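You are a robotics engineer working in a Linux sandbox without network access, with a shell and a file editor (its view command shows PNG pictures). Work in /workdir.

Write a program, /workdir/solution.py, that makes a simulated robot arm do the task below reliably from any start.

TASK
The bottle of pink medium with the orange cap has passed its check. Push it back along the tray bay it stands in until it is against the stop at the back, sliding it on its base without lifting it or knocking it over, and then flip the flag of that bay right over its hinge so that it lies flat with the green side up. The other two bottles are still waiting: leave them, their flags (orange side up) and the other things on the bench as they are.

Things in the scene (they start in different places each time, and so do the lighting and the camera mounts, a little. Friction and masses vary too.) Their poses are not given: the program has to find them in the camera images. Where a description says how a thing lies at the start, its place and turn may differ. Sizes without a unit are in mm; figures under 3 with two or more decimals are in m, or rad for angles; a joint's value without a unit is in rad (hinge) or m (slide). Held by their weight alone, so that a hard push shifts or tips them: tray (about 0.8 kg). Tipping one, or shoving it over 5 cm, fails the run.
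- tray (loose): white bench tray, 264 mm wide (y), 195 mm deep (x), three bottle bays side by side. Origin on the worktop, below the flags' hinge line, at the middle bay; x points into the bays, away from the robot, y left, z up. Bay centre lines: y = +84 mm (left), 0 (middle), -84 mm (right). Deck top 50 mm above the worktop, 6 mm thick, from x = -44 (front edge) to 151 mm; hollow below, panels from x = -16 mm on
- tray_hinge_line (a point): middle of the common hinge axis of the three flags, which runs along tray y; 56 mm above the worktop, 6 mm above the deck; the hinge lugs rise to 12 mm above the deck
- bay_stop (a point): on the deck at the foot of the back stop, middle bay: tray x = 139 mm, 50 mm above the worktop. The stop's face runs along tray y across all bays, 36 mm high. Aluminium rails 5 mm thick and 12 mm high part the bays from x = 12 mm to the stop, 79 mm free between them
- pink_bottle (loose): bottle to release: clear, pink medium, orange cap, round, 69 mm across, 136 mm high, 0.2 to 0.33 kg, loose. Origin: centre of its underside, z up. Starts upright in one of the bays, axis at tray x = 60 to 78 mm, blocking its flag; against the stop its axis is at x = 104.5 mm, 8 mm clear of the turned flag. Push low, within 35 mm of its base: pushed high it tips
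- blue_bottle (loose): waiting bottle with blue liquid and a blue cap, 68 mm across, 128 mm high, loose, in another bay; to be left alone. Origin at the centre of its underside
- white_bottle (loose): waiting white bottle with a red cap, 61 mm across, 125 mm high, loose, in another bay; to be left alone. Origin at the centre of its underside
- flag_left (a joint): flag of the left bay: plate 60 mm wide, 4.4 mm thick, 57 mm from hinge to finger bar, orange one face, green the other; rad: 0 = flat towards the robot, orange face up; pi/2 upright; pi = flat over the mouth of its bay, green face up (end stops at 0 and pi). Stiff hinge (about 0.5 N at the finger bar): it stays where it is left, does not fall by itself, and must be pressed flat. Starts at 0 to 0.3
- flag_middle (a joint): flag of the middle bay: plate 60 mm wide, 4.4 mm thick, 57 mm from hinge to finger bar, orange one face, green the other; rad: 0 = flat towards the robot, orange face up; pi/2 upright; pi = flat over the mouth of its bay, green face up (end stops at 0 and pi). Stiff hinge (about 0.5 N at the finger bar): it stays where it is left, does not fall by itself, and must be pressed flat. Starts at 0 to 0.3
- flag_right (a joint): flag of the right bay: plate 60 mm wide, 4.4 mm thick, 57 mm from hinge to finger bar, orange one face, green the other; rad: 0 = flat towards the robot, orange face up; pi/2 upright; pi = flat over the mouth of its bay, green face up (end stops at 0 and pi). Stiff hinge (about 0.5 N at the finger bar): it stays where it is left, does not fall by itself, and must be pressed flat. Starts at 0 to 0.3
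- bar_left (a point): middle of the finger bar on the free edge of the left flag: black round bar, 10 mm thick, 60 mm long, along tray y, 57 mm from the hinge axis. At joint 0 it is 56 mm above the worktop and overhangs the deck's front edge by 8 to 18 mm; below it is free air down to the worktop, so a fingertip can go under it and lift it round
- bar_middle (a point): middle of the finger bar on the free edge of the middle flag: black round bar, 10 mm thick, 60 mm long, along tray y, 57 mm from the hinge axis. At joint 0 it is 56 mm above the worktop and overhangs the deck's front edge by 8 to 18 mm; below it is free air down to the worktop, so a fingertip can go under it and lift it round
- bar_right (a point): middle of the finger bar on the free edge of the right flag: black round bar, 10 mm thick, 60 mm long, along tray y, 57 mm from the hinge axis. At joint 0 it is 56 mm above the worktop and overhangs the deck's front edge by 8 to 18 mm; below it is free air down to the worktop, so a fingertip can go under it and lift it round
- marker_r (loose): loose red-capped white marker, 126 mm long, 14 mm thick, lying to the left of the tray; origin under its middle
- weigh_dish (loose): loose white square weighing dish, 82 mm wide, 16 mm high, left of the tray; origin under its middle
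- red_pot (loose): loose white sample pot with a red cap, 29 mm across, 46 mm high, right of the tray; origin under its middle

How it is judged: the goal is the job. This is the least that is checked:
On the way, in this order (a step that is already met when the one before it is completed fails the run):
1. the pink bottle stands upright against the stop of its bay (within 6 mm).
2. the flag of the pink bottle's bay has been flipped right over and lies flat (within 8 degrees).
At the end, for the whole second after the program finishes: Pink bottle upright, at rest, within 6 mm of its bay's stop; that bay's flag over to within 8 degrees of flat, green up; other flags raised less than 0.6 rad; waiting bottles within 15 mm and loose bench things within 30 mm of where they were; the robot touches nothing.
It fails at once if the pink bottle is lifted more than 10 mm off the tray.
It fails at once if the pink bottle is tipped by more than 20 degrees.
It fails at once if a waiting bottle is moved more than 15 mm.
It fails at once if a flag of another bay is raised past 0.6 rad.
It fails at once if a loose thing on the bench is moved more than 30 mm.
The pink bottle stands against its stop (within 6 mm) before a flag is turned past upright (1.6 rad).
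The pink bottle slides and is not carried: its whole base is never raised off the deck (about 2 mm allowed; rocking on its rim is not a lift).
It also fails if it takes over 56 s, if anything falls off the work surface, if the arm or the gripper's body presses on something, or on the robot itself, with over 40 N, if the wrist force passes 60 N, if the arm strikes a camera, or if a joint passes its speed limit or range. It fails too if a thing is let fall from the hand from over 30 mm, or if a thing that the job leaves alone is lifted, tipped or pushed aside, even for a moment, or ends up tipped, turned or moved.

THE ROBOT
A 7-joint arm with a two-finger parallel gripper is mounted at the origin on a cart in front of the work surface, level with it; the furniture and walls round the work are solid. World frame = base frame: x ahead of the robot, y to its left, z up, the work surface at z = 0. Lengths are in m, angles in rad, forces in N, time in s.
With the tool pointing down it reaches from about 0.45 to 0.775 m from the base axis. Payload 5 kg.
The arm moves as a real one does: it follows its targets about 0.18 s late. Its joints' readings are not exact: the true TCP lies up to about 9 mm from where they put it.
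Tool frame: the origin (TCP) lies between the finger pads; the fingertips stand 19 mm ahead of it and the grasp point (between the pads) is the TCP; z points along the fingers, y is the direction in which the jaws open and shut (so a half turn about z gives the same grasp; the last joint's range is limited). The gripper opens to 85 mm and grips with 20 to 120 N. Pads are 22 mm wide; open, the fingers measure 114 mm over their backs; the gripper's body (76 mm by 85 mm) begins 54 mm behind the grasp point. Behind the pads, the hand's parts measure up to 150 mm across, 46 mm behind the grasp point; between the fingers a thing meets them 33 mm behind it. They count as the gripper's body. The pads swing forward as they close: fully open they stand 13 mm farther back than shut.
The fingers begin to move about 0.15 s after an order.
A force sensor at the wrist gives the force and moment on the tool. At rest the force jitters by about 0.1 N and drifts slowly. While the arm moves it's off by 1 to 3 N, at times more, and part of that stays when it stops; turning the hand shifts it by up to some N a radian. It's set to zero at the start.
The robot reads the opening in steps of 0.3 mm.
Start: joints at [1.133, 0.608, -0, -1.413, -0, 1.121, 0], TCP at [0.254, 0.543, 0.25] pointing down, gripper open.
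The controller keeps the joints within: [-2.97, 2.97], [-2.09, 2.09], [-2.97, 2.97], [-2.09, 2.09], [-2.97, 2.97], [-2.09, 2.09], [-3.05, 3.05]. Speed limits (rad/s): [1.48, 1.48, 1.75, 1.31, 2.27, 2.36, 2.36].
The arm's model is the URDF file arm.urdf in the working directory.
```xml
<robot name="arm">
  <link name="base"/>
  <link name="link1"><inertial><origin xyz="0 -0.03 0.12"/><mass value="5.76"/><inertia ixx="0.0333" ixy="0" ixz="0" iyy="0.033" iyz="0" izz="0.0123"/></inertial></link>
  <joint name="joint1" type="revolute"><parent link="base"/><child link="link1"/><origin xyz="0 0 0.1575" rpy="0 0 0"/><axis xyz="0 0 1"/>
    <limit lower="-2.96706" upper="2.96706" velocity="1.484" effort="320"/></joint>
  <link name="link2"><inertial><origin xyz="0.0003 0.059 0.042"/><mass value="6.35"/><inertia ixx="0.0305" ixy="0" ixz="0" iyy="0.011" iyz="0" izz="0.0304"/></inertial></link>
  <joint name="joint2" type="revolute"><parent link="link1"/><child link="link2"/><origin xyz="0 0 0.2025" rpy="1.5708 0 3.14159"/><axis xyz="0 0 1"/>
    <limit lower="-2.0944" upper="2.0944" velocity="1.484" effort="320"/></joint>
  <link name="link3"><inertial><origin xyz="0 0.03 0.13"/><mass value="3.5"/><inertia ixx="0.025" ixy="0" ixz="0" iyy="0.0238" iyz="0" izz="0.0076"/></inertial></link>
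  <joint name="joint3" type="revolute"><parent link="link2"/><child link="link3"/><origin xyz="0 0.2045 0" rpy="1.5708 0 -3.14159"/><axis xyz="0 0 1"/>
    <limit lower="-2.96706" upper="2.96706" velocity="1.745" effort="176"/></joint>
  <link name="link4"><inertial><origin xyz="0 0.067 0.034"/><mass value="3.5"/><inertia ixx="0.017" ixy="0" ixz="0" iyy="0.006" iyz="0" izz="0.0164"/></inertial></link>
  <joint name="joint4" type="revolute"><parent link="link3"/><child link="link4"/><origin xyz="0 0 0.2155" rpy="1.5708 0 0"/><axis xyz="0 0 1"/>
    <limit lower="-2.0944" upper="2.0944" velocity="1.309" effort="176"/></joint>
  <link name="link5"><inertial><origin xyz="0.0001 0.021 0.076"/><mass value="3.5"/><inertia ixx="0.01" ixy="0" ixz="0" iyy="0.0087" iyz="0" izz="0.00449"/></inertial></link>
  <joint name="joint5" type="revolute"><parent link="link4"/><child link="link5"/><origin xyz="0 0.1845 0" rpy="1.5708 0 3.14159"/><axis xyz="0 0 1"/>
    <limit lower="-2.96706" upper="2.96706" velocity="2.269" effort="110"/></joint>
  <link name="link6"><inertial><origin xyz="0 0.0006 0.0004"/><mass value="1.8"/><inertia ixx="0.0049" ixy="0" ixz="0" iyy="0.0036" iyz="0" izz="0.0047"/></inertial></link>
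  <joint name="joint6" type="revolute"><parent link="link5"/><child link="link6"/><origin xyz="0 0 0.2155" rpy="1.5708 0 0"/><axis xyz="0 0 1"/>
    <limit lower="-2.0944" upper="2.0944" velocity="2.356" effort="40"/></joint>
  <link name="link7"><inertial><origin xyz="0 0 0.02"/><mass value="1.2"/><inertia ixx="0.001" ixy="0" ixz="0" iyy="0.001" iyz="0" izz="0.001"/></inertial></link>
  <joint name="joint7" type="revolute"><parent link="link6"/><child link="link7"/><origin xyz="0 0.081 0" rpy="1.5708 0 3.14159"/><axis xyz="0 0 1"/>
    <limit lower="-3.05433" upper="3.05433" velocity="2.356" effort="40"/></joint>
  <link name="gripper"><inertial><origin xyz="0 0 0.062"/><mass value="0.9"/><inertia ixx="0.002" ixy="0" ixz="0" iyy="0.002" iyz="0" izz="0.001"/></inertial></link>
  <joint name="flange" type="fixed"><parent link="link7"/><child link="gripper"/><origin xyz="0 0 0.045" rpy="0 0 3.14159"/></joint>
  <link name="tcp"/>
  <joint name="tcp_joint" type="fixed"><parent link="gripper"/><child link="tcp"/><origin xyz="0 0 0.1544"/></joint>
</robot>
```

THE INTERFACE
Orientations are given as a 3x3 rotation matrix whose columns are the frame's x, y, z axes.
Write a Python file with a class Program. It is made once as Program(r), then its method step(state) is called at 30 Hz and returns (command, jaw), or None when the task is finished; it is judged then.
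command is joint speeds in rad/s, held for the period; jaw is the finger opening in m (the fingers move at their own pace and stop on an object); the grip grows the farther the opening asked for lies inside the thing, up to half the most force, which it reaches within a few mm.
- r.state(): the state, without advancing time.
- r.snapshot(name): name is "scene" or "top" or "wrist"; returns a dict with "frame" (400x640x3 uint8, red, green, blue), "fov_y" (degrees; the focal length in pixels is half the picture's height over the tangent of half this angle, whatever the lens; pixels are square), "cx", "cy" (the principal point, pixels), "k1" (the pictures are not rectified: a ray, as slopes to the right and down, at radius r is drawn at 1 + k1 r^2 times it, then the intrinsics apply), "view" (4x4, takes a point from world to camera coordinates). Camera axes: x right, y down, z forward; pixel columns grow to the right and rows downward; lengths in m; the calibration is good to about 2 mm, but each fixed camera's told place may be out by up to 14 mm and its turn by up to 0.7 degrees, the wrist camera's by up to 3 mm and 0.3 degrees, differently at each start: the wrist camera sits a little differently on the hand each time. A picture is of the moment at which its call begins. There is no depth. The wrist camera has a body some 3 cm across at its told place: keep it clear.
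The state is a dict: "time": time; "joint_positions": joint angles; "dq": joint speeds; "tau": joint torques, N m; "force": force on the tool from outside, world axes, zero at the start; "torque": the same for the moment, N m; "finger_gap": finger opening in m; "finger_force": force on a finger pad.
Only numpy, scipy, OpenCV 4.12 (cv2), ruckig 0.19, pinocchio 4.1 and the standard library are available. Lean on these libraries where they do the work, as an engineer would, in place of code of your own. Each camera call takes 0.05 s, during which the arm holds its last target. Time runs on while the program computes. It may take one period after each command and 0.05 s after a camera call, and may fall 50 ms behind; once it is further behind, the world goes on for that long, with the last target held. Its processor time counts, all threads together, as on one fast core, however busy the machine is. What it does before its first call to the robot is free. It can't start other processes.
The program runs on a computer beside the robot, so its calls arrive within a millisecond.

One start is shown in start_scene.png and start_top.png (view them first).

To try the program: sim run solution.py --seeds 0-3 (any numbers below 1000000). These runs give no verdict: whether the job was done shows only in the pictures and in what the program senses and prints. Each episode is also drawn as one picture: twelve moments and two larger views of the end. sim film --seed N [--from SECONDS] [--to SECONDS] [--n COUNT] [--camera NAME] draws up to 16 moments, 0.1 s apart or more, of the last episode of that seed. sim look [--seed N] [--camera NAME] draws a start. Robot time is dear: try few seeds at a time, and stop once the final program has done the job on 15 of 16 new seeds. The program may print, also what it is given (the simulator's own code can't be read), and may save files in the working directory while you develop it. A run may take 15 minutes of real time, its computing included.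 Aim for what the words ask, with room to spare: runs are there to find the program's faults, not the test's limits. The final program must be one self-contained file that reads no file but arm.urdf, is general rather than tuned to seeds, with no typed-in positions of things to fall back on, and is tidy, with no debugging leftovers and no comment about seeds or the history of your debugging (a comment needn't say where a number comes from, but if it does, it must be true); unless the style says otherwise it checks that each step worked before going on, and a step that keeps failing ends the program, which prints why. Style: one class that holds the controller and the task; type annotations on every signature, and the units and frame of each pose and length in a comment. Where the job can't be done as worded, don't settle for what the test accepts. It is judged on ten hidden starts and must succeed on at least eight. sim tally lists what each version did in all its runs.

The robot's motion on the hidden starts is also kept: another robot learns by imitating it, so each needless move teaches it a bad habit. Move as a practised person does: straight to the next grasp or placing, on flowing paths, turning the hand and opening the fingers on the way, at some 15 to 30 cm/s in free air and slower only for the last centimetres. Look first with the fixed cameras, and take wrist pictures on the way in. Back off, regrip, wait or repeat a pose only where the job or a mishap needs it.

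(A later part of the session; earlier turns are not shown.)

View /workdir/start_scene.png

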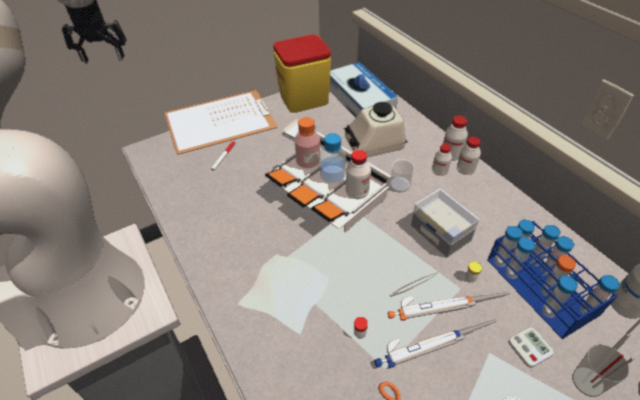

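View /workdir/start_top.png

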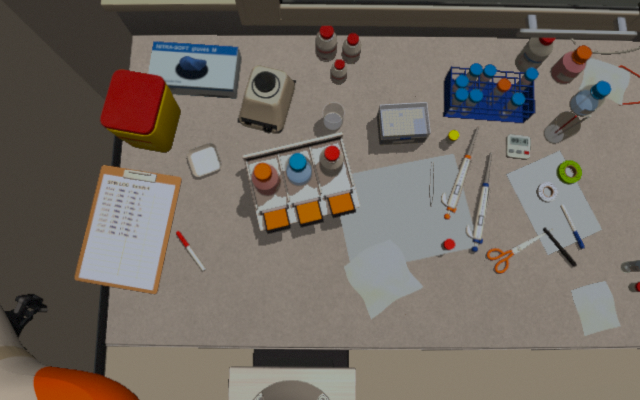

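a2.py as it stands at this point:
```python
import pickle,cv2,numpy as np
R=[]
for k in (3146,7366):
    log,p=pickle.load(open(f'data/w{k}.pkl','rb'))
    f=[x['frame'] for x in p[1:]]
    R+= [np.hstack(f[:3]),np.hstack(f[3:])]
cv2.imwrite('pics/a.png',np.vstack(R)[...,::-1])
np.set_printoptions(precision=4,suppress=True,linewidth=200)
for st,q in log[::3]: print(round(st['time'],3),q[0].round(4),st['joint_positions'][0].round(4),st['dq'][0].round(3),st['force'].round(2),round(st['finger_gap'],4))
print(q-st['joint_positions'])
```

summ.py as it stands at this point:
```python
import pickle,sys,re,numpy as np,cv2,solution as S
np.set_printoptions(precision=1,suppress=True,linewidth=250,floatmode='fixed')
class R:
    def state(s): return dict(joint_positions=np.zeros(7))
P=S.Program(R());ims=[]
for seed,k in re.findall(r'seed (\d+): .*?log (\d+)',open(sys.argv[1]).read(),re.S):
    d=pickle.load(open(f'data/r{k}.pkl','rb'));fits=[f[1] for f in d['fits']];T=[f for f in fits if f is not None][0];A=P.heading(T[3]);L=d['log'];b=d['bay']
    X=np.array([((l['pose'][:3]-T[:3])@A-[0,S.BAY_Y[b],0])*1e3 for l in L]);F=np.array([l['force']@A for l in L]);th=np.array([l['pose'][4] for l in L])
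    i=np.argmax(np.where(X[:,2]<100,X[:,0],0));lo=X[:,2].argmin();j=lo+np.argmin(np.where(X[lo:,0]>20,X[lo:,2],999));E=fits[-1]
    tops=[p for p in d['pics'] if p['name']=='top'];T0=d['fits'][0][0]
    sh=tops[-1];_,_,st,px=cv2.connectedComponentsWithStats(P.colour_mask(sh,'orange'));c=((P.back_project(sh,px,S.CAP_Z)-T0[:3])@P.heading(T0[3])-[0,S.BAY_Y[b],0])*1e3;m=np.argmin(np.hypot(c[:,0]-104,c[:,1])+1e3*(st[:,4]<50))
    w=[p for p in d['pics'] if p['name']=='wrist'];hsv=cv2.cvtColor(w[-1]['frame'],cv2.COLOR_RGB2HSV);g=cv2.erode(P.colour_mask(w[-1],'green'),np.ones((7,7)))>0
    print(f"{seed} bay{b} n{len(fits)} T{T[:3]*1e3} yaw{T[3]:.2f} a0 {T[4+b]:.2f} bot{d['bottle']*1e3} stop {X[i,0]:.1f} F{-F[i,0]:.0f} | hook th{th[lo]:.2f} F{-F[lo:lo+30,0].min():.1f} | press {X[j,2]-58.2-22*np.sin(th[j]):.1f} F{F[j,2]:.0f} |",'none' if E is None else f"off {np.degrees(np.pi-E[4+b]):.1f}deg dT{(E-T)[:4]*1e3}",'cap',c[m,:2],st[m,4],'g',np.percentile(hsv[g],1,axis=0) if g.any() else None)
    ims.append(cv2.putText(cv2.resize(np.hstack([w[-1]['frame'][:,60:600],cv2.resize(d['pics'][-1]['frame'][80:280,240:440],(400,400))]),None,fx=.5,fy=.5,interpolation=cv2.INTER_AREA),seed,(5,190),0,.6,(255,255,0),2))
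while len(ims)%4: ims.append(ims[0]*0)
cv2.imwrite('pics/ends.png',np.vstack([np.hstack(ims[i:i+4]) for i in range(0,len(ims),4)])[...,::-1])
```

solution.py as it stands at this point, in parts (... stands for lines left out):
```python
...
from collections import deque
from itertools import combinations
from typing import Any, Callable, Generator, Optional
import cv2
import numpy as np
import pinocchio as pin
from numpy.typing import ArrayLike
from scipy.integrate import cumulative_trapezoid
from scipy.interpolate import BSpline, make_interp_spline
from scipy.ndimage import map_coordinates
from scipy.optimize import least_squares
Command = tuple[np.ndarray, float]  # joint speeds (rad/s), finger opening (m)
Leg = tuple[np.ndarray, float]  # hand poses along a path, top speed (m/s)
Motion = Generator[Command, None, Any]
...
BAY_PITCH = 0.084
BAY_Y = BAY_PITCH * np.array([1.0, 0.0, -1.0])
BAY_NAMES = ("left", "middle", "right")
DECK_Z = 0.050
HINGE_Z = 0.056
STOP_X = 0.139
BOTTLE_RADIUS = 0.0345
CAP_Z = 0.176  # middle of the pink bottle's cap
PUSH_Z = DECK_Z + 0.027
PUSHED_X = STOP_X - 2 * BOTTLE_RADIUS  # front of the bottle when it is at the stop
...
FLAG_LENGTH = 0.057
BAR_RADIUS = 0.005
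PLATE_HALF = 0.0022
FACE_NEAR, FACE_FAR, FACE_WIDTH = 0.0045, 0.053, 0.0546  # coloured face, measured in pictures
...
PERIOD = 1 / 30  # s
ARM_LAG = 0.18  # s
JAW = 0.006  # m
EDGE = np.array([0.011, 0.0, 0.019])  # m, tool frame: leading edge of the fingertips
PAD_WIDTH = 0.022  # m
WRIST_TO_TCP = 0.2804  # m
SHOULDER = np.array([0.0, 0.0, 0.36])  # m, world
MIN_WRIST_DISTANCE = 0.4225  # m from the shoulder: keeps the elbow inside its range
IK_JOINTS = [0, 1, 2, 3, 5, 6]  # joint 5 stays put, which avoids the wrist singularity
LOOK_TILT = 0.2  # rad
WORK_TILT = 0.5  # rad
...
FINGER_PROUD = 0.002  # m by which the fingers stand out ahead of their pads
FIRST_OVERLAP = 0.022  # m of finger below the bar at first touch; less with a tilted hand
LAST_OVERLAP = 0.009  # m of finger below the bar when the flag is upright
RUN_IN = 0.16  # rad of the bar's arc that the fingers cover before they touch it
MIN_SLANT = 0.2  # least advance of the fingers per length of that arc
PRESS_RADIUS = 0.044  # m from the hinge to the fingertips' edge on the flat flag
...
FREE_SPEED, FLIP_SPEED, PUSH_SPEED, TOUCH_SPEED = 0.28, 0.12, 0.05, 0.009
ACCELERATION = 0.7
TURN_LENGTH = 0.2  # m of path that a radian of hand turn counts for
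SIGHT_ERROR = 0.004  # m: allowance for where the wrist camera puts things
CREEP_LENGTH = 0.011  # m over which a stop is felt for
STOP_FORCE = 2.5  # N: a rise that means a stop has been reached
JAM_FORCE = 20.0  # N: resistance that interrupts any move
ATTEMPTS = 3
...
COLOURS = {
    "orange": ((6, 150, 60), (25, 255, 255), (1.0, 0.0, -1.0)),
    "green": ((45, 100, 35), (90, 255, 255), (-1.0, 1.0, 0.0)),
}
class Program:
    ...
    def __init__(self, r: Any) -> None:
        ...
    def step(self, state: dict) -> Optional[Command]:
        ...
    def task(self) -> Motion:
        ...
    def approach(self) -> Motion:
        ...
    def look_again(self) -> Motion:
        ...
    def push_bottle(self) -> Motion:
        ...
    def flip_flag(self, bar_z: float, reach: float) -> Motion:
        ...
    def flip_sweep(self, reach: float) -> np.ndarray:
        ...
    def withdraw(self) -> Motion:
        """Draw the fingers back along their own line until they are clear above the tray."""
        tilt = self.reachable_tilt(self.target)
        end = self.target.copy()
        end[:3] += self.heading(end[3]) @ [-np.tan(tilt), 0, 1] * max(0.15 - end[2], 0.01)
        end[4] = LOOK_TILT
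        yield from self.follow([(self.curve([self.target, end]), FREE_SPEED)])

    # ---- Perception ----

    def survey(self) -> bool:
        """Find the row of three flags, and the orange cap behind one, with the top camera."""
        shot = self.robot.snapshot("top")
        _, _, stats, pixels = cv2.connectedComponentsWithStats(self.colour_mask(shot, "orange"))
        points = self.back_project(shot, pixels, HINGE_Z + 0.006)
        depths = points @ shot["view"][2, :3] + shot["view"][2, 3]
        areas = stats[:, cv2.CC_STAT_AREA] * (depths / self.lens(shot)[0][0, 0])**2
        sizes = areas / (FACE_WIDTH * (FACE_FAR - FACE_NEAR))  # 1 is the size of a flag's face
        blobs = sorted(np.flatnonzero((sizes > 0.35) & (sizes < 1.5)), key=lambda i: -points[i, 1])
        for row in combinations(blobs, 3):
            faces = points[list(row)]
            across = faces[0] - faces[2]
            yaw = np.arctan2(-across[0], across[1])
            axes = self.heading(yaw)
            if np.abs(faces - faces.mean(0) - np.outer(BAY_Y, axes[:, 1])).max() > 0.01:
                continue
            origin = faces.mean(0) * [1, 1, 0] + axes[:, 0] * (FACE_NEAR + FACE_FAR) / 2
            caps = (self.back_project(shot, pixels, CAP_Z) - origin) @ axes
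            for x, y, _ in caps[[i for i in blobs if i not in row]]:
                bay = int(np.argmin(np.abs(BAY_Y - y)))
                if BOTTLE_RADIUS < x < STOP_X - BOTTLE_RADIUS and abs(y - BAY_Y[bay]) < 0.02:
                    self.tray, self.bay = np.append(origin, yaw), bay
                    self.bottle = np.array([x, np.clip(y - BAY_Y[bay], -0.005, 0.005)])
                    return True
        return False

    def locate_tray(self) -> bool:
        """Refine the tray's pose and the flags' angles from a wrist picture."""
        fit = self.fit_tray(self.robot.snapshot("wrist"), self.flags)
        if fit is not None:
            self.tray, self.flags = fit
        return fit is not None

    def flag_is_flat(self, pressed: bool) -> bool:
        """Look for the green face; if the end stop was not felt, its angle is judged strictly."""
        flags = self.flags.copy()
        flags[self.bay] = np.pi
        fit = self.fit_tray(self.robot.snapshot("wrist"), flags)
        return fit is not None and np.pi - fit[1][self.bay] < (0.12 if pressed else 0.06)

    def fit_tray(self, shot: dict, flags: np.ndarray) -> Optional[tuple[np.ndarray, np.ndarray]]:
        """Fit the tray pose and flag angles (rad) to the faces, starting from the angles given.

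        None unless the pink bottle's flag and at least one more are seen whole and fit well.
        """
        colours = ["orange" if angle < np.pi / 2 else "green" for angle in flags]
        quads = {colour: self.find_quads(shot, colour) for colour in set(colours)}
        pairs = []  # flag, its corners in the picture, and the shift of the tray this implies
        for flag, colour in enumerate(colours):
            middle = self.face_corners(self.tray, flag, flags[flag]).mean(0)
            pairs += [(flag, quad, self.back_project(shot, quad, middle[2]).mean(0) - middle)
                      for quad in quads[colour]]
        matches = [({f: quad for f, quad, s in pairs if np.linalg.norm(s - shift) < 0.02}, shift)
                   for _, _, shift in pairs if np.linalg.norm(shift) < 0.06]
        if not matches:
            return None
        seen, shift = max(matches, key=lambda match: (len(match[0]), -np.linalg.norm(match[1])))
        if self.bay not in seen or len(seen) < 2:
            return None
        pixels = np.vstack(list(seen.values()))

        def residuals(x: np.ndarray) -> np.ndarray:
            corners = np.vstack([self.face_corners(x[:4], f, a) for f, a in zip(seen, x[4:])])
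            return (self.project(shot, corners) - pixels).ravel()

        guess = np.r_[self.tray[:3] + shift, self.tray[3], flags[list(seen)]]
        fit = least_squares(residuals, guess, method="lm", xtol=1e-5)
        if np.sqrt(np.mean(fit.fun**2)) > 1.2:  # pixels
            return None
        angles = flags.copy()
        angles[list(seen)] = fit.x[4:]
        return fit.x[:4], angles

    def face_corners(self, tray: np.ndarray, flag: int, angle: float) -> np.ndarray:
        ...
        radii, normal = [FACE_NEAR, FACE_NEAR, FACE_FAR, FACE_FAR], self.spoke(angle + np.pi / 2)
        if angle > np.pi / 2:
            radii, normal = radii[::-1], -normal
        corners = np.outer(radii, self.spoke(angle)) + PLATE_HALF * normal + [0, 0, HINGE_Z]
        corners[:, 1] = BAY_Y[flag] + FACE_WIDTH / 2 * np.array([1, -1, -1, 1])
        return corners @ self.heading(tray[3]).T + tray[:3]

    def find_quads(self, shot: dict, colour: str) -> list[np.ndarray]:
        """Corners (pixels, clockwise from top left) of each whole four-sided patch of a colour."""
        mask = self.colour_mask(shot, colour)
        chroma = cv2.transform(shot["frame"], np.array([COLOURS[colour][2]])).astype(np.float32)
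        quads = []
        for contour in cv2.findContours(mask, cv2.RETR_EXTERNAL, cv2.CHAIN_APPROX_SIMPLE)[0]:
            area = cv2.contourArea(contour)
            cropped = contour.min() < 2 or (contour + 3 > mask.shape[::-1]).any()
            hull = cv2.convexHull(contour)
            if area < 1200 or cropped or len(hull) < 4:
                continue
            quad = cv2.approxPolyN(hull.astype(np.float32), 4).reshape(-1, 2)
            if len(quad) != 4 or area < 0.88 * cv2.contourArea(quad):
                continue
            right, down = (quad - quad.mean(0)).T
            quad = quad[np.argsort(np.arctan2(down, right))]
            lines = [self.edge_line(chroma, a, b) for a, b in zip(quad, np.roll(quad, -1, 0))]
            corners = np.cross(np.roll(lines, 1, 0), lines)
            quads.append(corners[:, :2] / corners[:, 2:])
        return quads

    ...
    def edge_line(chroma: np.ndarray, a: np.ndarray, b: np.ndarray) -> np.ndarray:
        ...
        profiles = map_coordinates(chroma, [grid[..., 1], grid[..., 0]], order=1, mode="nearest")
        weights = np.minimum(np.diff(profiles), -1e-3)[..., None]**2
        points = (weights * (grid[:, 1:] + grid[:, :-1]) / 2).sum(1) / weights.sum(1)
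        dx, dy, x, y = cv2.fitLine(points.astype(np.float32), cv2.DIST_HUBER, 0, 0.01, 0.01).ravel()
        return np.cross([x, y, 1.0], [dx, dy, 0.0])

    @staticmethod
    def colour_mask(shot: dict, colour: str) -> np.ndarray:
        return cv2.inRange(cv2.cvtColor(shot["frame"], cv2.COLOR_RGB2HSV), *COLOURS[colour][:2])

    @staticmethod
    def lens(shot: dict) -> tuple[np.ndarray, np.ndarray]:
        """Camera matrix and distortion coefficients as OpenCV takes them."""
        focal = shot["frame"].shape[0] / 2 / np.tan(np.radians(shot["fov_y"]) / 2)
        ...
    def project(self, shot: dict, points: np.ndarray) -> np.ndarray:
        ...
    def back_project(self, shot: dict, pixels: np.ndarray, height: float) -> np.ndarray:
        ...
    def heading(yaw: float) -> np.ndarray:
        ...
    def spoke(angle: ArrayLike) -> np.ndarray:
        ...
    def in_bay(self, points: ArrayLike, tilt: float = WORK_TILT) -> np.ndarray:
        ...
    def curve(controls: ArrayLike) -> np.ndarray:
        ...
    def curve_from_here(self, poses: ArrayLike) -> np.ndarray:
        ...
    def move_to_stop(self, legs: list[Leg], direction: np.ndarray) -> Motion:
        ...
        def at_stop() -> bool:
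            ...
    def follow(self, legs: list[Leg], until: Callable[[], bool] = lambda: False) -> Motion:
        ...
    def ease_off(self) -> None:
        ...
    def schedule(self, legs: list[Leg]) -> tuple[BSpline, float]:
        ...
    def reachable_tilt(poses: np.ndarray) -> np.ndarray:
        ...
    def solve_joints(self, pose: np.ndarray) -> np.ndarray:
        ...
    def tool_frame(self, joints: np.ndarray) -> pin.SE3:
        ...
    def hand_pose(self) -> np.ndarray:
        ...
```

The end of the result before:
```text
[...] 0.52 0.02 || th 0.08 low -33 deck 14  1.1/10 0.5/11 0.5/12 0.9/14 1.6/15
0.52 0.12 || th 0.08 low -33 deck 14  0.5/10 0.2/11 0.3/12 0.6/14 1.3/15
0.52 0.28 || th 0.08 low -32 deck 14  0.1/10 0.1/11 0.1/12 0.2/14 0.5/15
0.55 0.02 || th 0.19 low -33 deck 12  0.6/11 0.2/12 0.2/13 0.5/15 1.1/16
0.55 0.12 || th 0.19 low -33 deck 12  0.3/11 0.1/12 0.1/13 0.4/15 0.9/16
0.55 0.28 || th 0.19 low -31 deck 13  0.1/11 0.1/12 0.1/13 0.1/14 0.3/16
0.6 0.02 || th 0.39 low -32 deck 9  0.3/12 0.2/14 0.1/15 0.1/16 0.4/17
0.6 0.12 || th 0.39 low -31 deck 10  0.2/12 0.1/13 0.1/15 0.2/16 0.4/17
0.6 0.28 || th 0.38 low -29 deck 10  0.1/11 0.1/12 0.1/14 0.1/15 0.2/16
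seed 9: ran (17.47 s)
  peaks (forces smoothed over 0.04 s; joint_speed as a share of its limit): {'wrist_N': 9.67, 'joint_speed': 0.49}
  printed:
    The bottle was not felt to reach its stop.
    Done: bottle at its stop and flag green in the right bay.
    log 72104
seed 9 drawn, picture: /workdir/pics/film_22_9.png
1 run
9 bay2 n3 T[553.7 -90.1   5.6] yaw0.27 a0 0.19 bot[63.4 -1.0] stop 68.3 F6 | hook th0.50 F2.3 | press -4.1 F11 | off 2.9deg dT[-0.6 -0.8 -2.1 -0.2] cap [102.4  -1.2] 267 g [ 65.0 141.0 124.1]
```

```bash
cd /workdir; for s in $(seq 200 229); do sim look --seed $s --camera top; done | awk '{print $2}' > looks.txt
python3 - <<'E'
import pickle,cv2,numpy as np,solution as S
np.set_printoptions(precision=3,suppress=True)
base=pickle.load(open('data/p5151.pkl','rb'))['top'];ims=[]
class R:
    def state(s): return dict(joint_positions=np.zeros(7))
    def snapshot(s,n): return s.d
r=R();ok=0
for i,f in enumerate(open('looks.txt').read().split()):
    im=cv2.imread(f);r.d=dict(base,frame=im[...,::-1].copy());p=S.Program(r);g=p.survey();ok+=g
    if g:
        for u in p.project(r.d,p.in_bay([[*p.bottle,S.CAP_Z],[-.029,0,.06]])[:,:3]): cv2.circle(im,tuple(np.round(u).astype(int)),3,(0,255,0),-1)
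    ims.append(cv2.putText(im[100:280,190:420].copy(),str(200+i),(3,175),0,.5,(0,255,255)))
print(ok,len(ims));cv2.imwrite('pics/a.png',np.vstack([np.hstack(ims[i:i+6]) for i in range(0,30,6)]))
E
sed -n 1,220p solution.py; awk 'length>101' solution.py
```

View /workdir/pics/a.png

```text
30 30
"""Slide the pink bottle back to its stop, then flip the flag of its bay to green.

The hand stays nearly shut and works as one finger. The top camera finds the tray and the
bottle, a wrist picture taken on the way in refines the tray's pose, and the wrist force
tells when the bottle and the flag have reached their stops.

Units are m, rad, s and N throughout. Frames:
  world  the robot's base frame.
  tray   origin on the worktop below the middle of the hinge line, x into the bays, z up.
         A tray pose is (x, y, z, yaw) in the world.
  bay    the tray frame moved sideways to the centre line of the pink bottle's bay.
  tool   the TCP frame.
A hand pose is (x, y, z, yaw, tilt) in the world: the place of the fingertips' leading edge,
the heading of the hand, and the angle from straight down at which the fingers should point
ahead. Near the base the elbow's range allows less tilt, and the hand takes what it can get.
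"""
from collections import deque
from itertools import combinations
from typing import Any, Callable, Generator, Optional

import cv2
import numpy as np
import pinocchio as pin
from numpy.typing import ArrayLike
from scipy.integrate import cumulative_trapezoid
from scipy.interpolate import BSpline, make_interp_spline
from scipy.ndimage import map_coordinates
from scipy.optimize import least_squares

Command = tuple[np.ndarray, float]  # joint speeds (rad/s), finger opening (m)
Leg = tuple[np.ndarray, float]  # hand poses along a path, top speed (m/s)
Motion = Generator[Command, None, Any]

# Tray and bottle: lengths in m, tray frame.
BAY_PITCH = 0.084
BAY_Y = BAY_PITCH * np.array([1.0, 0.0, -1.0])
BAY_NAMES = ("left", "middle", "right")
DECK_Z = 0.050
HINGE_Z = 0.056
STOP_X = 0.139
BOTTLE_RADIUS = 0.0345
CAP_Z = 0.176  # middle of the pink bottle's cap
PUSH_Z = DECK_Z + 0.027
PUSHED_X = STOP_X - 2 * BOTTLE_RADIUS  # front of the bottle when it is at the stop

# Flag: lengths in m, from its hinge axis and the plate's middle plane.
FLAG_LENGTH = 0.057
BAR_RADIUS = 0.005
PLATE_HALF = 0.0022
FACE_NEAR, FACE_FAR, FACE_WIDTH = 0.0045, 0.053, 0.0546  # coloured face, measured in pictures

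# Hand and arm.
PERIOD = 1 / 30  # s
ARM_LAG = 0.18  # s
JAW = 0.006  # m
EDGE = np.array([0.011, 0.0, 0.019])  # m, tool frame: leading edge of the fingertips
PAD_WIDTH = 0.022  # m
WRIST_TO_TCP = 0.2804  # m
SHOULDER = np.array([0.0, 0.0, 0.36])  # m, world
MIN_WRIST_DISTANCE = 0.4225  # m from the shoulder: keeps the elbow inside its range
IK_JOINTS = [0, 1, 2, 3, 5, 6]  # joint 5 stays put, which avoids the wrist singularity
LOOK_TILT = 0.2  # rad
WORK_TILT = 0.5  # rad

# The flip.
FINGER_PROUD = 0.002  # m by which the fingers stand out ahead of their pads
FIRST_OVERLAP = 0.022  # m of finger below the bar at first touch; less with a tilted hand
LAST_OVERLAP = 0.009  # m of finger below the bar when the flag is upright
RUN_IN = 0.16  # rad of the bar's arc that the fingers cover before they touch it
MIN_SLANT = 0.2  # least advance of the fingers per length of that arc
PRESS_RADIUS = 0.044  # m from the hinge to the fingertips' edge on the flat flag

# Speeds in m/s, acceleration in m/s^2.
FREE_SPEED, FLIP_SPEED, PUSH_SPEED, TOUCH_SPEED = 0.28, 0.12, 0.05, 0.009
ACCELERATION = 0.7
TURN_LENGTH = 0.2  # m of path that a radian of hand turn counts for

SIGHT_ERROR = 0.004  # m: allowance for where the wrist camera puts things
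CREEP_LENGTH = 0.011  # m over which a stop is felt for
STOP_FORCE = 2.5  # N: a rise that means a stop has been reached
JAM_FORCE = 20.0  # N: resistance that interrupts any move
ATTEMPTS = 3

# OpenCV HSV ranges, and RGB weights that make each colour stand out from grey.
COLOURS = {
    "orange": ((6, 150, 60), (25, 255, 255), (1.0, 0.0, -1.0)),
    "green": ((45, 100, 35), (90, 255, 255), (-1.0, 1.0, 0.0)),
}


class Program:
    """Perception, arm controller and task; the task is a generator of commands."""

    def __init__(self, r: Any) -> None:
        self.robot = r
        self.model = pin.buildModelFromUrdf("arm.urdf")
        self.data = self.model.createData()
        self.tcp = self.model.getFrameId("tcp")
        self.state = r.state()
        self.joints = np.array(self.state["joint_positions"])  # rad, as commanded
        self.target = self.hand_pose()  # hand pose, as commanded
        self.velocity = np.zeros(5)  # rate of the commanded hand pose
        self.tray = np.zeros(4)  # tray pose
        self.flags = np.zeros(3)  # rad, left to right
        self.bay = 0  # index of the pink bottle's bay
        self.bottle = np.zeros(2)  # m, bay frame: x, y of the pink bottle's axis at the start
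        self.commands = self.task()

    def step(self, state: dict) -> Optional[Command]:
        self.state = state
        try:
            return next(self.commands, None)
        except RuntimeError as reason:
            print(f"Stopped: {reason}")
            return None

    # ---- Task ----

    def task(self) -> Motion:
        if not any(self.survey() for _ in range(ATTEMPTS)):
            raise RuntimeError("the top camera shows no tray with an orange-capped bottle")
        yield from self.approach()

        for _ in range(ATTEMPTS):
            if (yield from self.push_bottle()):
                break
            print("The bottle was not felt to reach its stop.")
            yield from self.withdraw()
            yield from self.look_again()
        else:
            raise RuntimeError("the bottle could not be pushed to its stop")

        bar_z = HINGE_Z + FLAG_LENGTH * np.sin(self.flags[self.bay])
        for attempt in range(ATTEMPTS):
            pressed = yield from self.flip_flag(bar_z, reach=0.001 + 0.0015 * attempt)
            yield from self.withdraw()
            if self.flag_is_flat(pressed):
                print(f"Done: bottle at its stop and flag green in the {BAY_NAMES[self.bay]} bay.")
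                return
            print("The flag does not lie flat with its green side up.")
            bar_z = HINGE_Z + FLAG_LENGTH  # it may have been left upright
        raise RuntimeError("the flag could not be flipped")

    def approach(self) -> Motion:
        """Swing round the base towards the bay's mouth and sight the tray without stopping."""
        ending = self.in_bay([[-0.055, 0.06, 0.21], [-0.05, 0, 0.17], [-0.04, 0, 0.12]], LOOK_TILT)
        middle = (self.target + ending[0]) / 2
        radius = (np.hypot(*self.target[:2]) + np.hypot(*ending[0, :2])) / 2
        middle[:2] *= radius**2 / (middle[:2] @ middle[:2])
        path = self.curve([self.target, middle, *ending])
        yield from self.follow([(path, FREE_SPEED)], until=lambda: self.target[2] < 0.155)
        if not self.locate_tray():
            yield from self.look_again()

    def look_again(self) -> Motion:
        """Sight the tray from above its middle, farther back at each try."""
        for attempt in range(ATTEMPTS):
            view = self.in_bay([-0.05 - 0.02 * attempt, -BAY_Y[self.bay], 0.2], LOOK_TILT)
            yield from self.follow([(self.curve_from_here(view), FREE_SPEED)])
            if self.locate_tray():
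                return
        raise RuntimeError("the wrist camera cannot make out the flags")

    def push_bottle(self) -> Motion:
        """Push low on the bottle; True if its stop is felt where it should be."""
        front, side = self.bottle[0] - BOTTLE_RADIUS, self.bottle[1]
        lead, start, near = self.in_bay([
            [front - 0.030, side, PUSH_Z + 0.006],
            [front - 0.006, side, PUSH_Z],
            [PUSHED_X - SIGHT_ERROR, side, PUSH_Z]])
        inwards = self.heading(self.tray[3])[:, 0]
        felt = yield from self.move_to_stop(
            [(self.curve_from_here([lead, start]), FREE_SPEED),
             (self.curve([start, near]), PUSH_SPEED)], inwards)
        if felt:
            # Touch places the tray along the bay better than the camera does.
            self.tray[:3] += inwards * ((self.hand_pose()[:3] - self.tray[:3]) @ inwards - PUSHED_X)
        return felt

    def flip_flag(self, bar_z: float, reach: float) -> Motion:
        """Come back over the bar, scoop it up and round; True if the flag's end stop is felt.

        bar_z is the height of the bar to be cleared on the way, and reach is how far past
        the bar's estimated place the fingers sweep (m, bay frame).
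        """
        sweep = self.flip_sweep(reach)
        entry, rising = sweep[0], (sweep[1] - sweep[0]) / np.linalg.norm(sweep[1] - sweep[0])
        clear_x = -FLAG_LENGTH - BAR_RADIUS - 0.014
        over_z = bar_z + BAR_RADIUS + 0.028
        back = self.in_bay([[0.02, 0, over_z], [clear_x + 0.025, 0, over_z],
                            [clear_x, 0, over_z - 0.008], [clear_x, 0, entry[2] + 0.015],
                            [entry[0] - 0.005, 0, entry[2] - 0.005], entry - 0.006 * rising, entry])
        lift = np.searchsorted(np.maximum.accumulate(sweep[:, 2]), entry[2] + 0.025)
        return (yield from self.move_to_stop(
            [(self.curve_from_here(back), FREE_SPEED),
             (self.in_bay(sweep[:lift + 1]), 1.5 * PUSH_SPEED),
             (self.in_bay(sweep[lift:]), FLIP_SPEED)], np.array([0.0, 0.0, -1.0])))

    def flip_sweep(self, reach: float) -> np.ndarray:
        """Points that the fingertips' edge passes to turn the flag over (m, bay frame).

        The fingers' front meets the bar and carries it up. Friction would wedge a finger that
        cut inside the bar's arc, so the fingers outrun the bar, which slips towards their tips.
        Their edge then spirals in along the plate and lays it down.
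        """
        bar, flat = self.in_bay([[-FLAG_LENGTH, 0, HINGE_Z], [0.045, 0, HINGE_Z + 0.01]])
        tilt, resting = self.reachable_tilt(bar), self.flags[self.bay]
        forwards, upwards = self.spoke(np.pi - tilt), self.spoke(np.pi / 2 - tilt)  # of the fingers

        # The fingers advance as the bar does, but always enough to close the gap to it.
        angles = np.linspace(resting - RUN_IN, np.pi / 2, 80)
        slant = np.maximum(np.sin(angles + tilt), MIN_SLANT)
        advance = FLAG_LENGTH * cumulative_trapezoid(slant, angles, initial=0)
        contact = reach - FLAG_LENGTH * np.cos(resting + tilt) - BAR_RADIUS - FINGER_PROUD
        advance += contact - np.interp(resting, angles, advance)
        overlaps = [FIRST_OVERLAP * np.cos(resting + tilt), LAST_OVERLAP]
        overlap = make_interp_spline([resting, np.pi / 2], overlaps, k=1)(angles)
        rise = FLAG_LENGTH * np.sin(angles + tilt) - overlap
        lift = np.outer(advance, forwards) + np.outer(rise, upwards)
```

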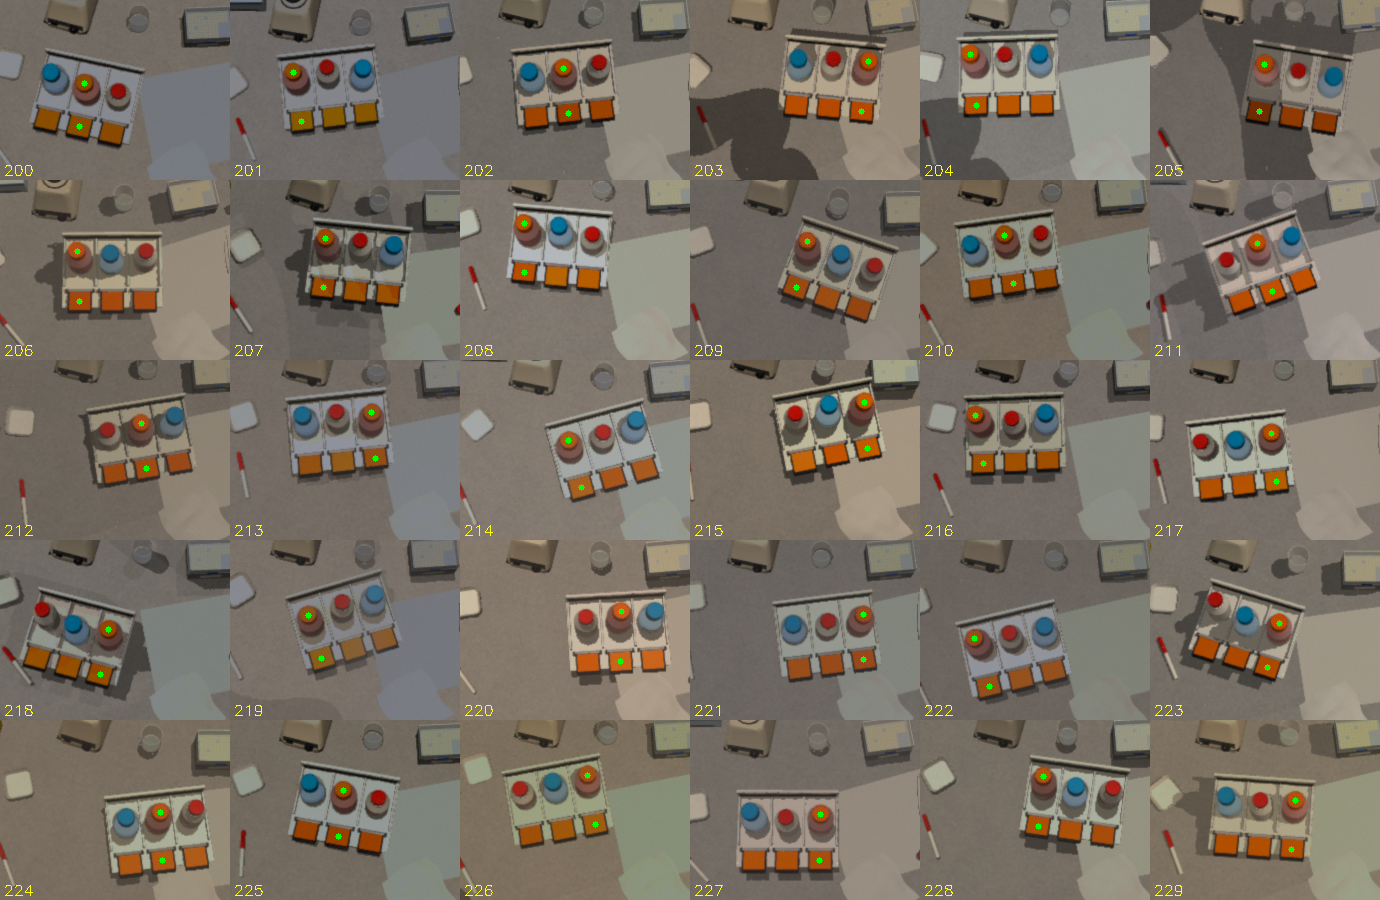

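```bash
cd /workdir; cat > marg.py <<'E'
import pickle,glob,cv2,numpy as np,solution as S
base=pickle.load(open('data/p5151.pkl','rb'))['top']
class R:
    def state(s): return dict(joint_positions=np.zeros(7))
    def snapshot(s,n): return s.d
r=R();I=[cv2.imread(f)[...,::-1].copy() for f in open('looks.txt').read().split()];p=S.Program(r)
D=[pickle.load(open(f,'rb')) for f in glob.glob('data/r*.pkl')];ref=None
for lo,hi in [((6,150,60),25)]+[((6,s,60),25) for s in(110,125,135,165,180,200)]+[((6,150,v),25) for v in(30,40,75,90)]+[((h,150,60),25) for h in(4,5,8,9)]+[((6,150,60),h) for h in(20,22,28)]+[((6,140,40),27)]:
    S.COLOURS['orange']=(lo,(hi,255,255),(1.,0,-1.));o=[];w=[]
    for im in I: r.d=dict(base,frame=im);o.append(p.bottle.copy() if p.survey() else [np.nan]*2)
    for d in D:
        for s,(t,f) in zip([x for x in d['pics'] if x['name']=='wrist'],d['fits']):
            p.tray=t;p.bay=d['bay'];g=p.fit_tray(s,np.where(f[4:]>2,np.pi,0));w.append(np.nan if g is None else abs(g[0][:3]-f[:3]).max())
    o=np.array(o);ref=o if ref is None else ref
    print(lo,hi,'top fails',200+np.flatnonzero(np.isnan(o[:,0])),'bottle shift',np.nanmax(abs(o-ref)).round(4),'wrist fails',np.isnan(w).sum(),np.nanmax(w).round(4))
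E
python3 marg.py
```

```text
(6, 150, 60) 25 top fails [] bottle shift 0.0 wrist fails 0 0.0
(6, 110, 60) 25 top fails [] bottle shift 0.0121 wrist fails 0 0.0001
(6, 125, 60) 25 top fails [] bottle shift 0.0014 wrist fails 0 0.0001
(6, 135, 60) 25 top fails [] bottle shift 0.0011 wrist fails 0 0.0
(6, 165, 60) 25 top fails [219] bottle shift 0.001 wrist fails 0 0.0001
(6, 180, 60) 25 top fails [219] bottle shift 0.0014 wrist fails 2 0.0001
(6, 200, 60) 25 top fails [219 221 222] bottle shift 0.0022 wrist fails 4 0.0001
(6, 150, 30) 25 top fails [] bottle shift 0.0009 wrist fails 0 0.0001
(6, 150, 40) 25 top fails [] bottle shift 0.0008 wrist fails 0 0.0001
(6, 150, 75) 25 top fails [] bottle shift 0.0022 wrist fails 0 0.0
(6, 150, 90) 25 top fails [] bottle shift 0.0029 wrist fails 0 0.0001
(4, 150, 60) 25 top fails [] bottle shift 0.0 wrist fails 0 0.0
(5, 150, 60) 25 top fails [] bottle shift 0.0 wrist fails 0 0.0
(8, 150, 60) 25 top fails [] bottle shift 0.0006 wrist fails 0 0.0
(9, 150, 60) 25 top fails [] bottle shift 0.0016 wrist fails 0 0.0
(6, 150, 60) 20 top fails [] bottle shift 0.0013 wrist fails 0 0.0002
(6, 150, 60) 22 top fails [] bottle shift 0.0 wrist fails 0 0.0
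(6, 150, 60) 28 top fails [] bottle shift 0.0 wrist fails 0 0.0
(6, 140, 40) 27 top fails [] bottle shift 0.001 wrist fails 0 0.0
```

```bash
cd /workdir; python3 - <<'E'
s=open('solution.py').read()
def rep(a,b):
    global s
    assert s.count(a)==1,a
    s=s.replace(a,b)
i=s.index("# OpenCV HSV ranges");j=s.index("\n\nclass Program")
s=s[:i]+'''# Colours on OpenCV's HSV scales, and RGB weights that make each stand out from grey.
HUES = {"orange": (6, 26), "green": (45, 90)}
CHROMA = {"orange": (1.0, 0.0, -1.0), "green": (-1.0, 1.0, 0.0)}
MIN_SATURATION = {"orange": 150, "green": 100}
MIN_VALUE = 40
GLARES = (0, 25, 50)  # saturation that glare may have washed out, tried in turn
'''+s[j:]
rep("self.survey() for _ in range(ATTEMPTS)","self.survey(glare) for glare in GLARES")
rep("def survey(self)","def survey(self, glare: int)")
rep('''        _, _, stats, pixels = cv2.connectedComponentsWithStats(self.colour_mask(shot, "orange"))''','''        mask = self.colour_mask(shot, "orange", glare)
        _, _, stats, pixels = cv2.connectedComponentsWithStats(mask)''')
rep('self.fit_tray(self.robot.snapshot("wrist"), self.flags)','self.sight_tray(self.flags)')
rep('self.fit_tray(self.robot.snapshot("wrist"), flags)','self.sight_tray(flags)')
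rep('''    def fit_tray(self, shot: dict, flags: np.ndarray) -> Optional[tuple[np.ndarray, np.ndarray]]:''','''    def sight_tray(self, flags: np.ndarray) -> Optional[TrayFit]:
        """Take a wrist picture and fit the tray to it, expecting about these flag angles (rad)."""
        shot = self.robot.snapshot("wrist")
        return next(filter(None, (self.fit_tray(shot, flags, glare) for glare in GLARES)), None)

    def fit_tray(self, shot: dict, flags: np.ndarray, glare: int) -> Optional[TrayFit]:''')
rep("self.find_quads(shot, colour)","self.find_quads(shot, colour, glare)")
rep("def find_quads(self, shot: dict, colour: str)","def find_quads(self, shot: dict, colour: str, glare: int)")
rep("self.colour_mask(shot, colour)","self.colour_mask(shot, colour, glare)")
rep("COLOURS[colour][2]","CHROMA[colour]")
rep('''colour: str) -> np.ndarray:
        return cv2.inRange(cv2.cvtColor(shot["frame"], cv2.COLOR_RGB2HSV), *COLOURS[colour][:2])''','''colour: str, glare: int) -> np.ndarray:
        """The pixels that show a colour."""
        hsv, (low, high) = cv2.cvtColor(shot["frame"], cv2.COLOR_RGB2HSV), HUES[colour]
        return cv2.inRange(hsv, (low, MIN_SATURATION[colour] - glare, MIN_VALUE), (high, 255, 255))''')
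rep("Motion = Gen","TrayFit = tuple[np.ndarray, np.ndarray]  # tray pose, flag angles from left to right (rad)\nMotion = Gen")
rep('''            if self.flag_is_flat(pressed):
                print(f"Done: bottle at its stop and flag green in the {BAY_NAMES[self.bay]} bay.")
''','''            raised = self.green_flag_angle()
            if raised < (0.12 if pressed else 0.06):  # rad; stricter if no end stop was felt
                print(f"Done: bottle at the stop of the {BAY_NAMES[self.bay]} bay, "
                      f"flag green and seen {np.degrees(raised):.0f} degrees from flat.")
''')
rep('''    def flag_is_flat(self, pressed: bool) -> bool:
        """Look for the green face; if the end stop was not felt, its angle is judged strictly."""''','''    def green_flag_angle(self) -> float:
        """Angle (rad) by which the turned flag is short of flat; infinite if no green shows."""''')
rep("return fit is not None and np.pi - fit[1][self.bay] < (0.12 if pressed else 0.06)","return np.inf if fit is None else np.pi - fit[1][self.bay]")
rep("        ending = self.in_bay","        # Control points in m, bay frame; one more between here and there bows the path outwards.\n        ending = self.in_bay")
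rep("self.bottle[0] - BOTTLE_RADIUS, self.bottle[1]","self.bottle[0] - BOTTLE_RADIUS, self.bottle[1]  # m, bay frame")
rep("BAR_RADIUS - 0.014","BAR_RADIUS - 0.014  # m, bay frame: free air before the bar")
rep("BAR_RADIUS + 0.028","BAR_RADIUS + 0.028  # m, bay frame: free air above it")
rep("np.outer(rise, upwards)","np.outer(rise, upwards)  # m from the hinge, bay axes")
rep("        end = self.target.copy()","        clear_z = 0.15  # m, world\n        end = self.target.copy()")
rep("max(0.15 - end[2]","max(clear_z - end[2]")
open('solution.py','w').write(s)
E
awk 'length>101' solution.py
python3 - <<'E'
import pickle,cv2,numpy as np,solution as S
base=pickle.load(open('data/p5151.pkl','rb'))['top']
class R:
    def state(s): return dict(joint_positions=np.zeros(7))
    def snapshot(s,n): return s.d
r=R();p=S.Program(r)
for add in(0,30):
    n=0
    for f in open('looks.txt').read().split():
        r.d=dict(base,frame=cv2.convertScaleAbs(cv2.imread(f)[...,::-1].copy(),beta=add));n+=any(p.survey(g) for g in S.GLARES)
    print(add,n)
E
sim run solution.py --seeds 1000-1003 | tee final.txt | grep -v -e printed -e drawn
```

```text
0 30
30 30
seed 1000: ran (11.55 s)
  peaks (forces smoothed over 0.04 s; joint_speed as a share of its limit): {'wrist_N': 12.37, 'joint_speed': 0.53}
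    Done: bottle at the stop of the right bay, flag green and seen 1 degrees from flat.
seed 1001: ran (11.82 s)
  peaks (forces smoothed over 0.04 s; joint_speed as a share of its limit): {'wrist_N': 13.08, 'joint_speed': 0.45}
    Done: bottle at the stop of the right bay, flag green and seen 3 degrees from flat.
seed 1002: ran (11.65 s)
  peaks (forces smoothed over 0.04 s; joint_speed as a share of its limit): {'wrist_N': 14.69, 'joint_speed': 0.52}
    Done: bottle at the stop of the left bay, flag green and seen 1 degrees from flat.
seed 1003: ran (11.68 s)
  peaks (forces smoothed over 0.04 s; joint_speed as a share of its limit): {'wrist_N': 12.09, 'joint_speed': 0.53}
    Done: bottle at the stop of the middle bay, flag green and seen 3 degrees from flat.
4 run
```

```bash
cd /workdir; for r in 1004-1007 1008-1011 1012-1015; do sim run solution.py --seeds $r; done | tee -a final.txt | grep -v -e printed -e drawn | sed 's/(forces.*limit)//'; sim tally | tail -3
python3 - <<'E'
import re,cv2,numpy as np
F=re.findall(r'seed (\d+) drawn, picture: (\S+)',open('final.txt').read());I=[]
for s,f in F:
    im=cv2.imread(f);I.append(cv2.putText(np.hstack([cv2.resize(im[675:,:600],(320,240),interpolation=cv2.INTER_AREA),im[770:1010,830:1010]]),s,(5,232),0,.6,(0,255,255),2))
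print(len(I));cv2.imwrite('pics/ends.png',np.vstack([np.hstack(I[i:i+4]) for i in range(0,16,4)]))
E
```

View /workdir/pics/ends.png

```text
seed 1004: ran (12.18 s)
  peaks : {'wrist_N': 10.19, 'joint_speed': 0.48}
    Done: bottle at the stop of the middle bay, flag green and seen 1 degrees from flat.
seed 1005: ran (11.15 s)
  peaks : {'wrist_N': 11.66, 'joint_speed': 0.53}
    Done: bottle at the stop of the middle bay, flag green and seen 4 degrees from flat.
seed 1006: ran (10.95 s)
  peaks : {'wrist_N': 11.84, 'joint_speed': 0.53}
    Done: bottle at the stop of the left bay, flag green and seen 3 degrees from flat.
seed 1007: ran (10.08 s)
  peaks : {'wrist_N': 10.76, 'joint_speed': 0.47}
    Done: bottle at the stop of the left bay, flag green and seen 4 degrees from flat.
4 run
seed 1008: ran (11.62 s)
  peaks : {'wrist_N': 13.02, 'joint_speed': 0.53}
    Done: bottle at the stop of the middle bay, flag green and seen 3 degrees from flat.
seed 1009: ran (11.55 s)
  peaks : {'wrist_N': 12.2, 'joint_speed': 0.56}
    Done: bottle at the stop of the right bay, flag green and seen 2 degrees from flat.
seed 1010: ran (10.75 s)
  peaks : {'wrist_N': 11.16, 'joint_speed': 0.49}
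    Done: bottle at the stop of the left bay, flag green and seen 2 degrees from flat.
seed 1011: ran (10.98 s)
  peaks : {'wrist_N': 11.29, 'joint_speed': 0.52}
    Done: bottle at the stop of the middle bay, flag green and seen 3 degrees from flat.
4 run
seed 1012: ran (11.62 s)
  peaks : {'wrist_N': 13.48, 'joint_speed': 0.55}
    Done: bottle at the stop of the right bay, flag green and seen 2 degrees from flat.
seed 1013: ran (11.72 s)
  peaks : {'wrist_N': 11.33, 'joint_speed': 0.52}
    Done: bottle at the stop of the middle bay, flag green and seen 2 degrees from flat.
seed 1014: ran (11.08 s)
  peaks : {'wrist_N': 9.85, 'joint_speed': 0.51}
    Done: bottle at the stop of the left bay, flag green and seen 2 degrees from flat.
seed 1015: ran (11.25 s)
  peaks : {'wrist_N': 9.71, 'joint_speed': 0.5}
    Done: bottle at the stop of the left bay, flag green and seen 3 degrees from flat.
4 run
version 5, dev.py: 3 runs, on seeds 2,4,7; peak wrist force 14 N, highest fall 0 mm, largest shift of a thing to be left alone 0 mm
version 6, fault.py: 1 runs, on seeds 9; peak wrist force 10 N, highest fall 0 mm, largest shift of a thing to be left alone 0 mm
version 7, solution.py as it stands: 16 runs, on seeds 1000-1015; peak wrist force 15 N, highest fall 0 mm, largest shift of a thing to be left alone 0 mm
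16
```

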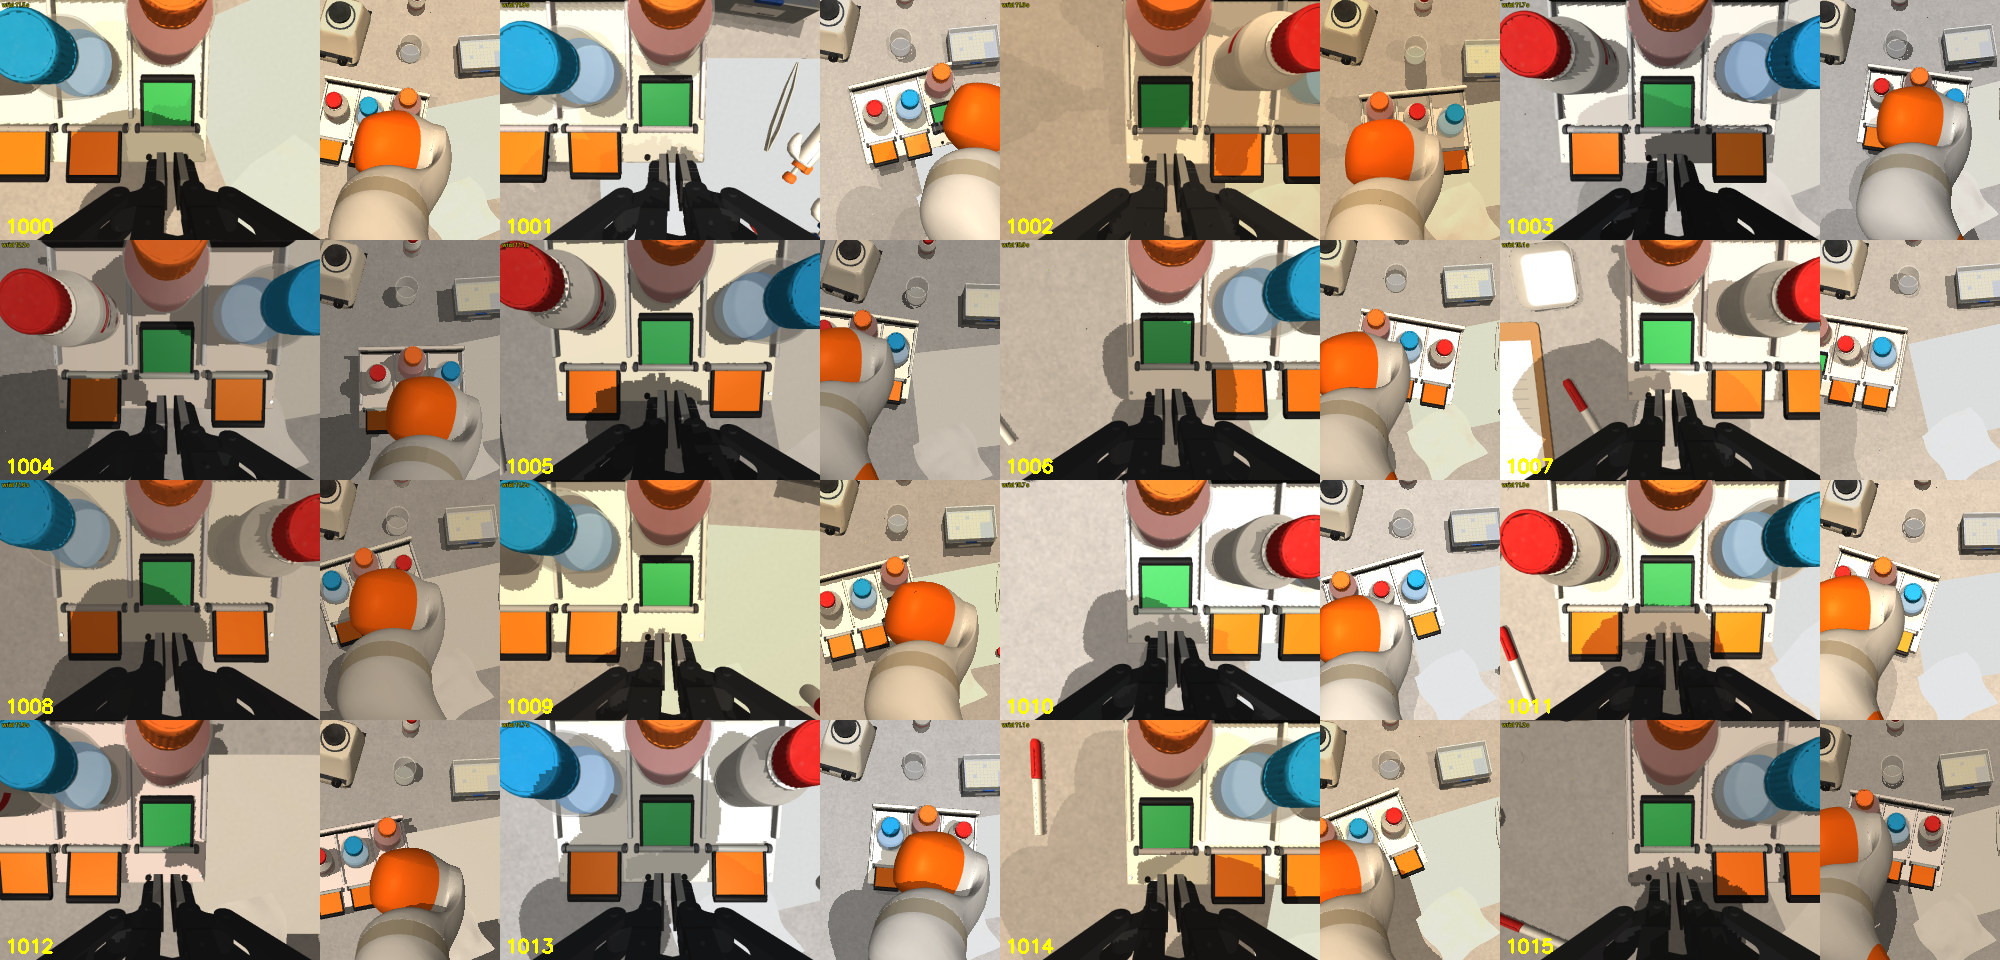

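```bash
cd /workdir; f=$(sim film --seed 1001 --from 4.0 --to 6.4 --n 6 --camera scene | awk '{print $2}'); cp $f pics/push.png; sim tally | tail -1; grep -n -i -E "seed|debug|pickle|open\(" solution.py; python3 - <<'E'
import ast
t=ast.parse(open('/workdir/solution.py').read())
print('unannotated:',[f.name for f in ast.walk(t) if isinstance(f,ast.FunctionDef) and (f.returns is None or any(a.annotation is None and a.arg!='self' for a in f.args.args))],'classes:',sum(isinstance(n,ast.ClassDef) for n in ast.walk(t)))
E
```

View /workdir/pics/push.png

```text
version 7, solution.py as it stands: 16 runs, on seeds 1000-1015; peak wrist force 15 N, highest fall 0 mm, largest shift of a thing to be left alone 0 mm
unannotated: [] classes: 1
```

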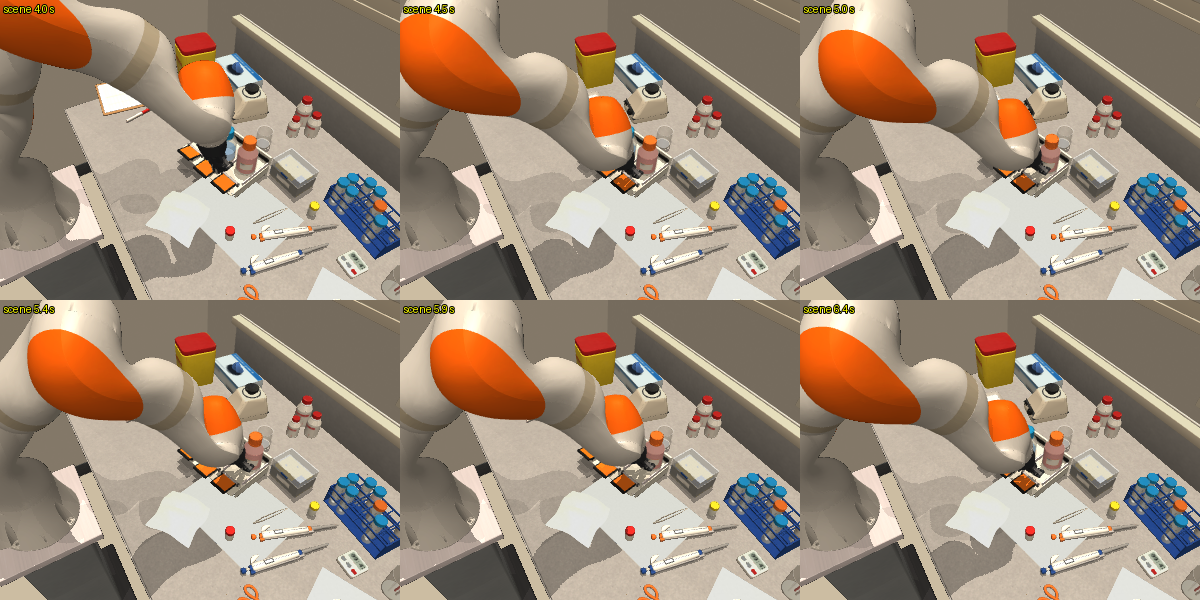

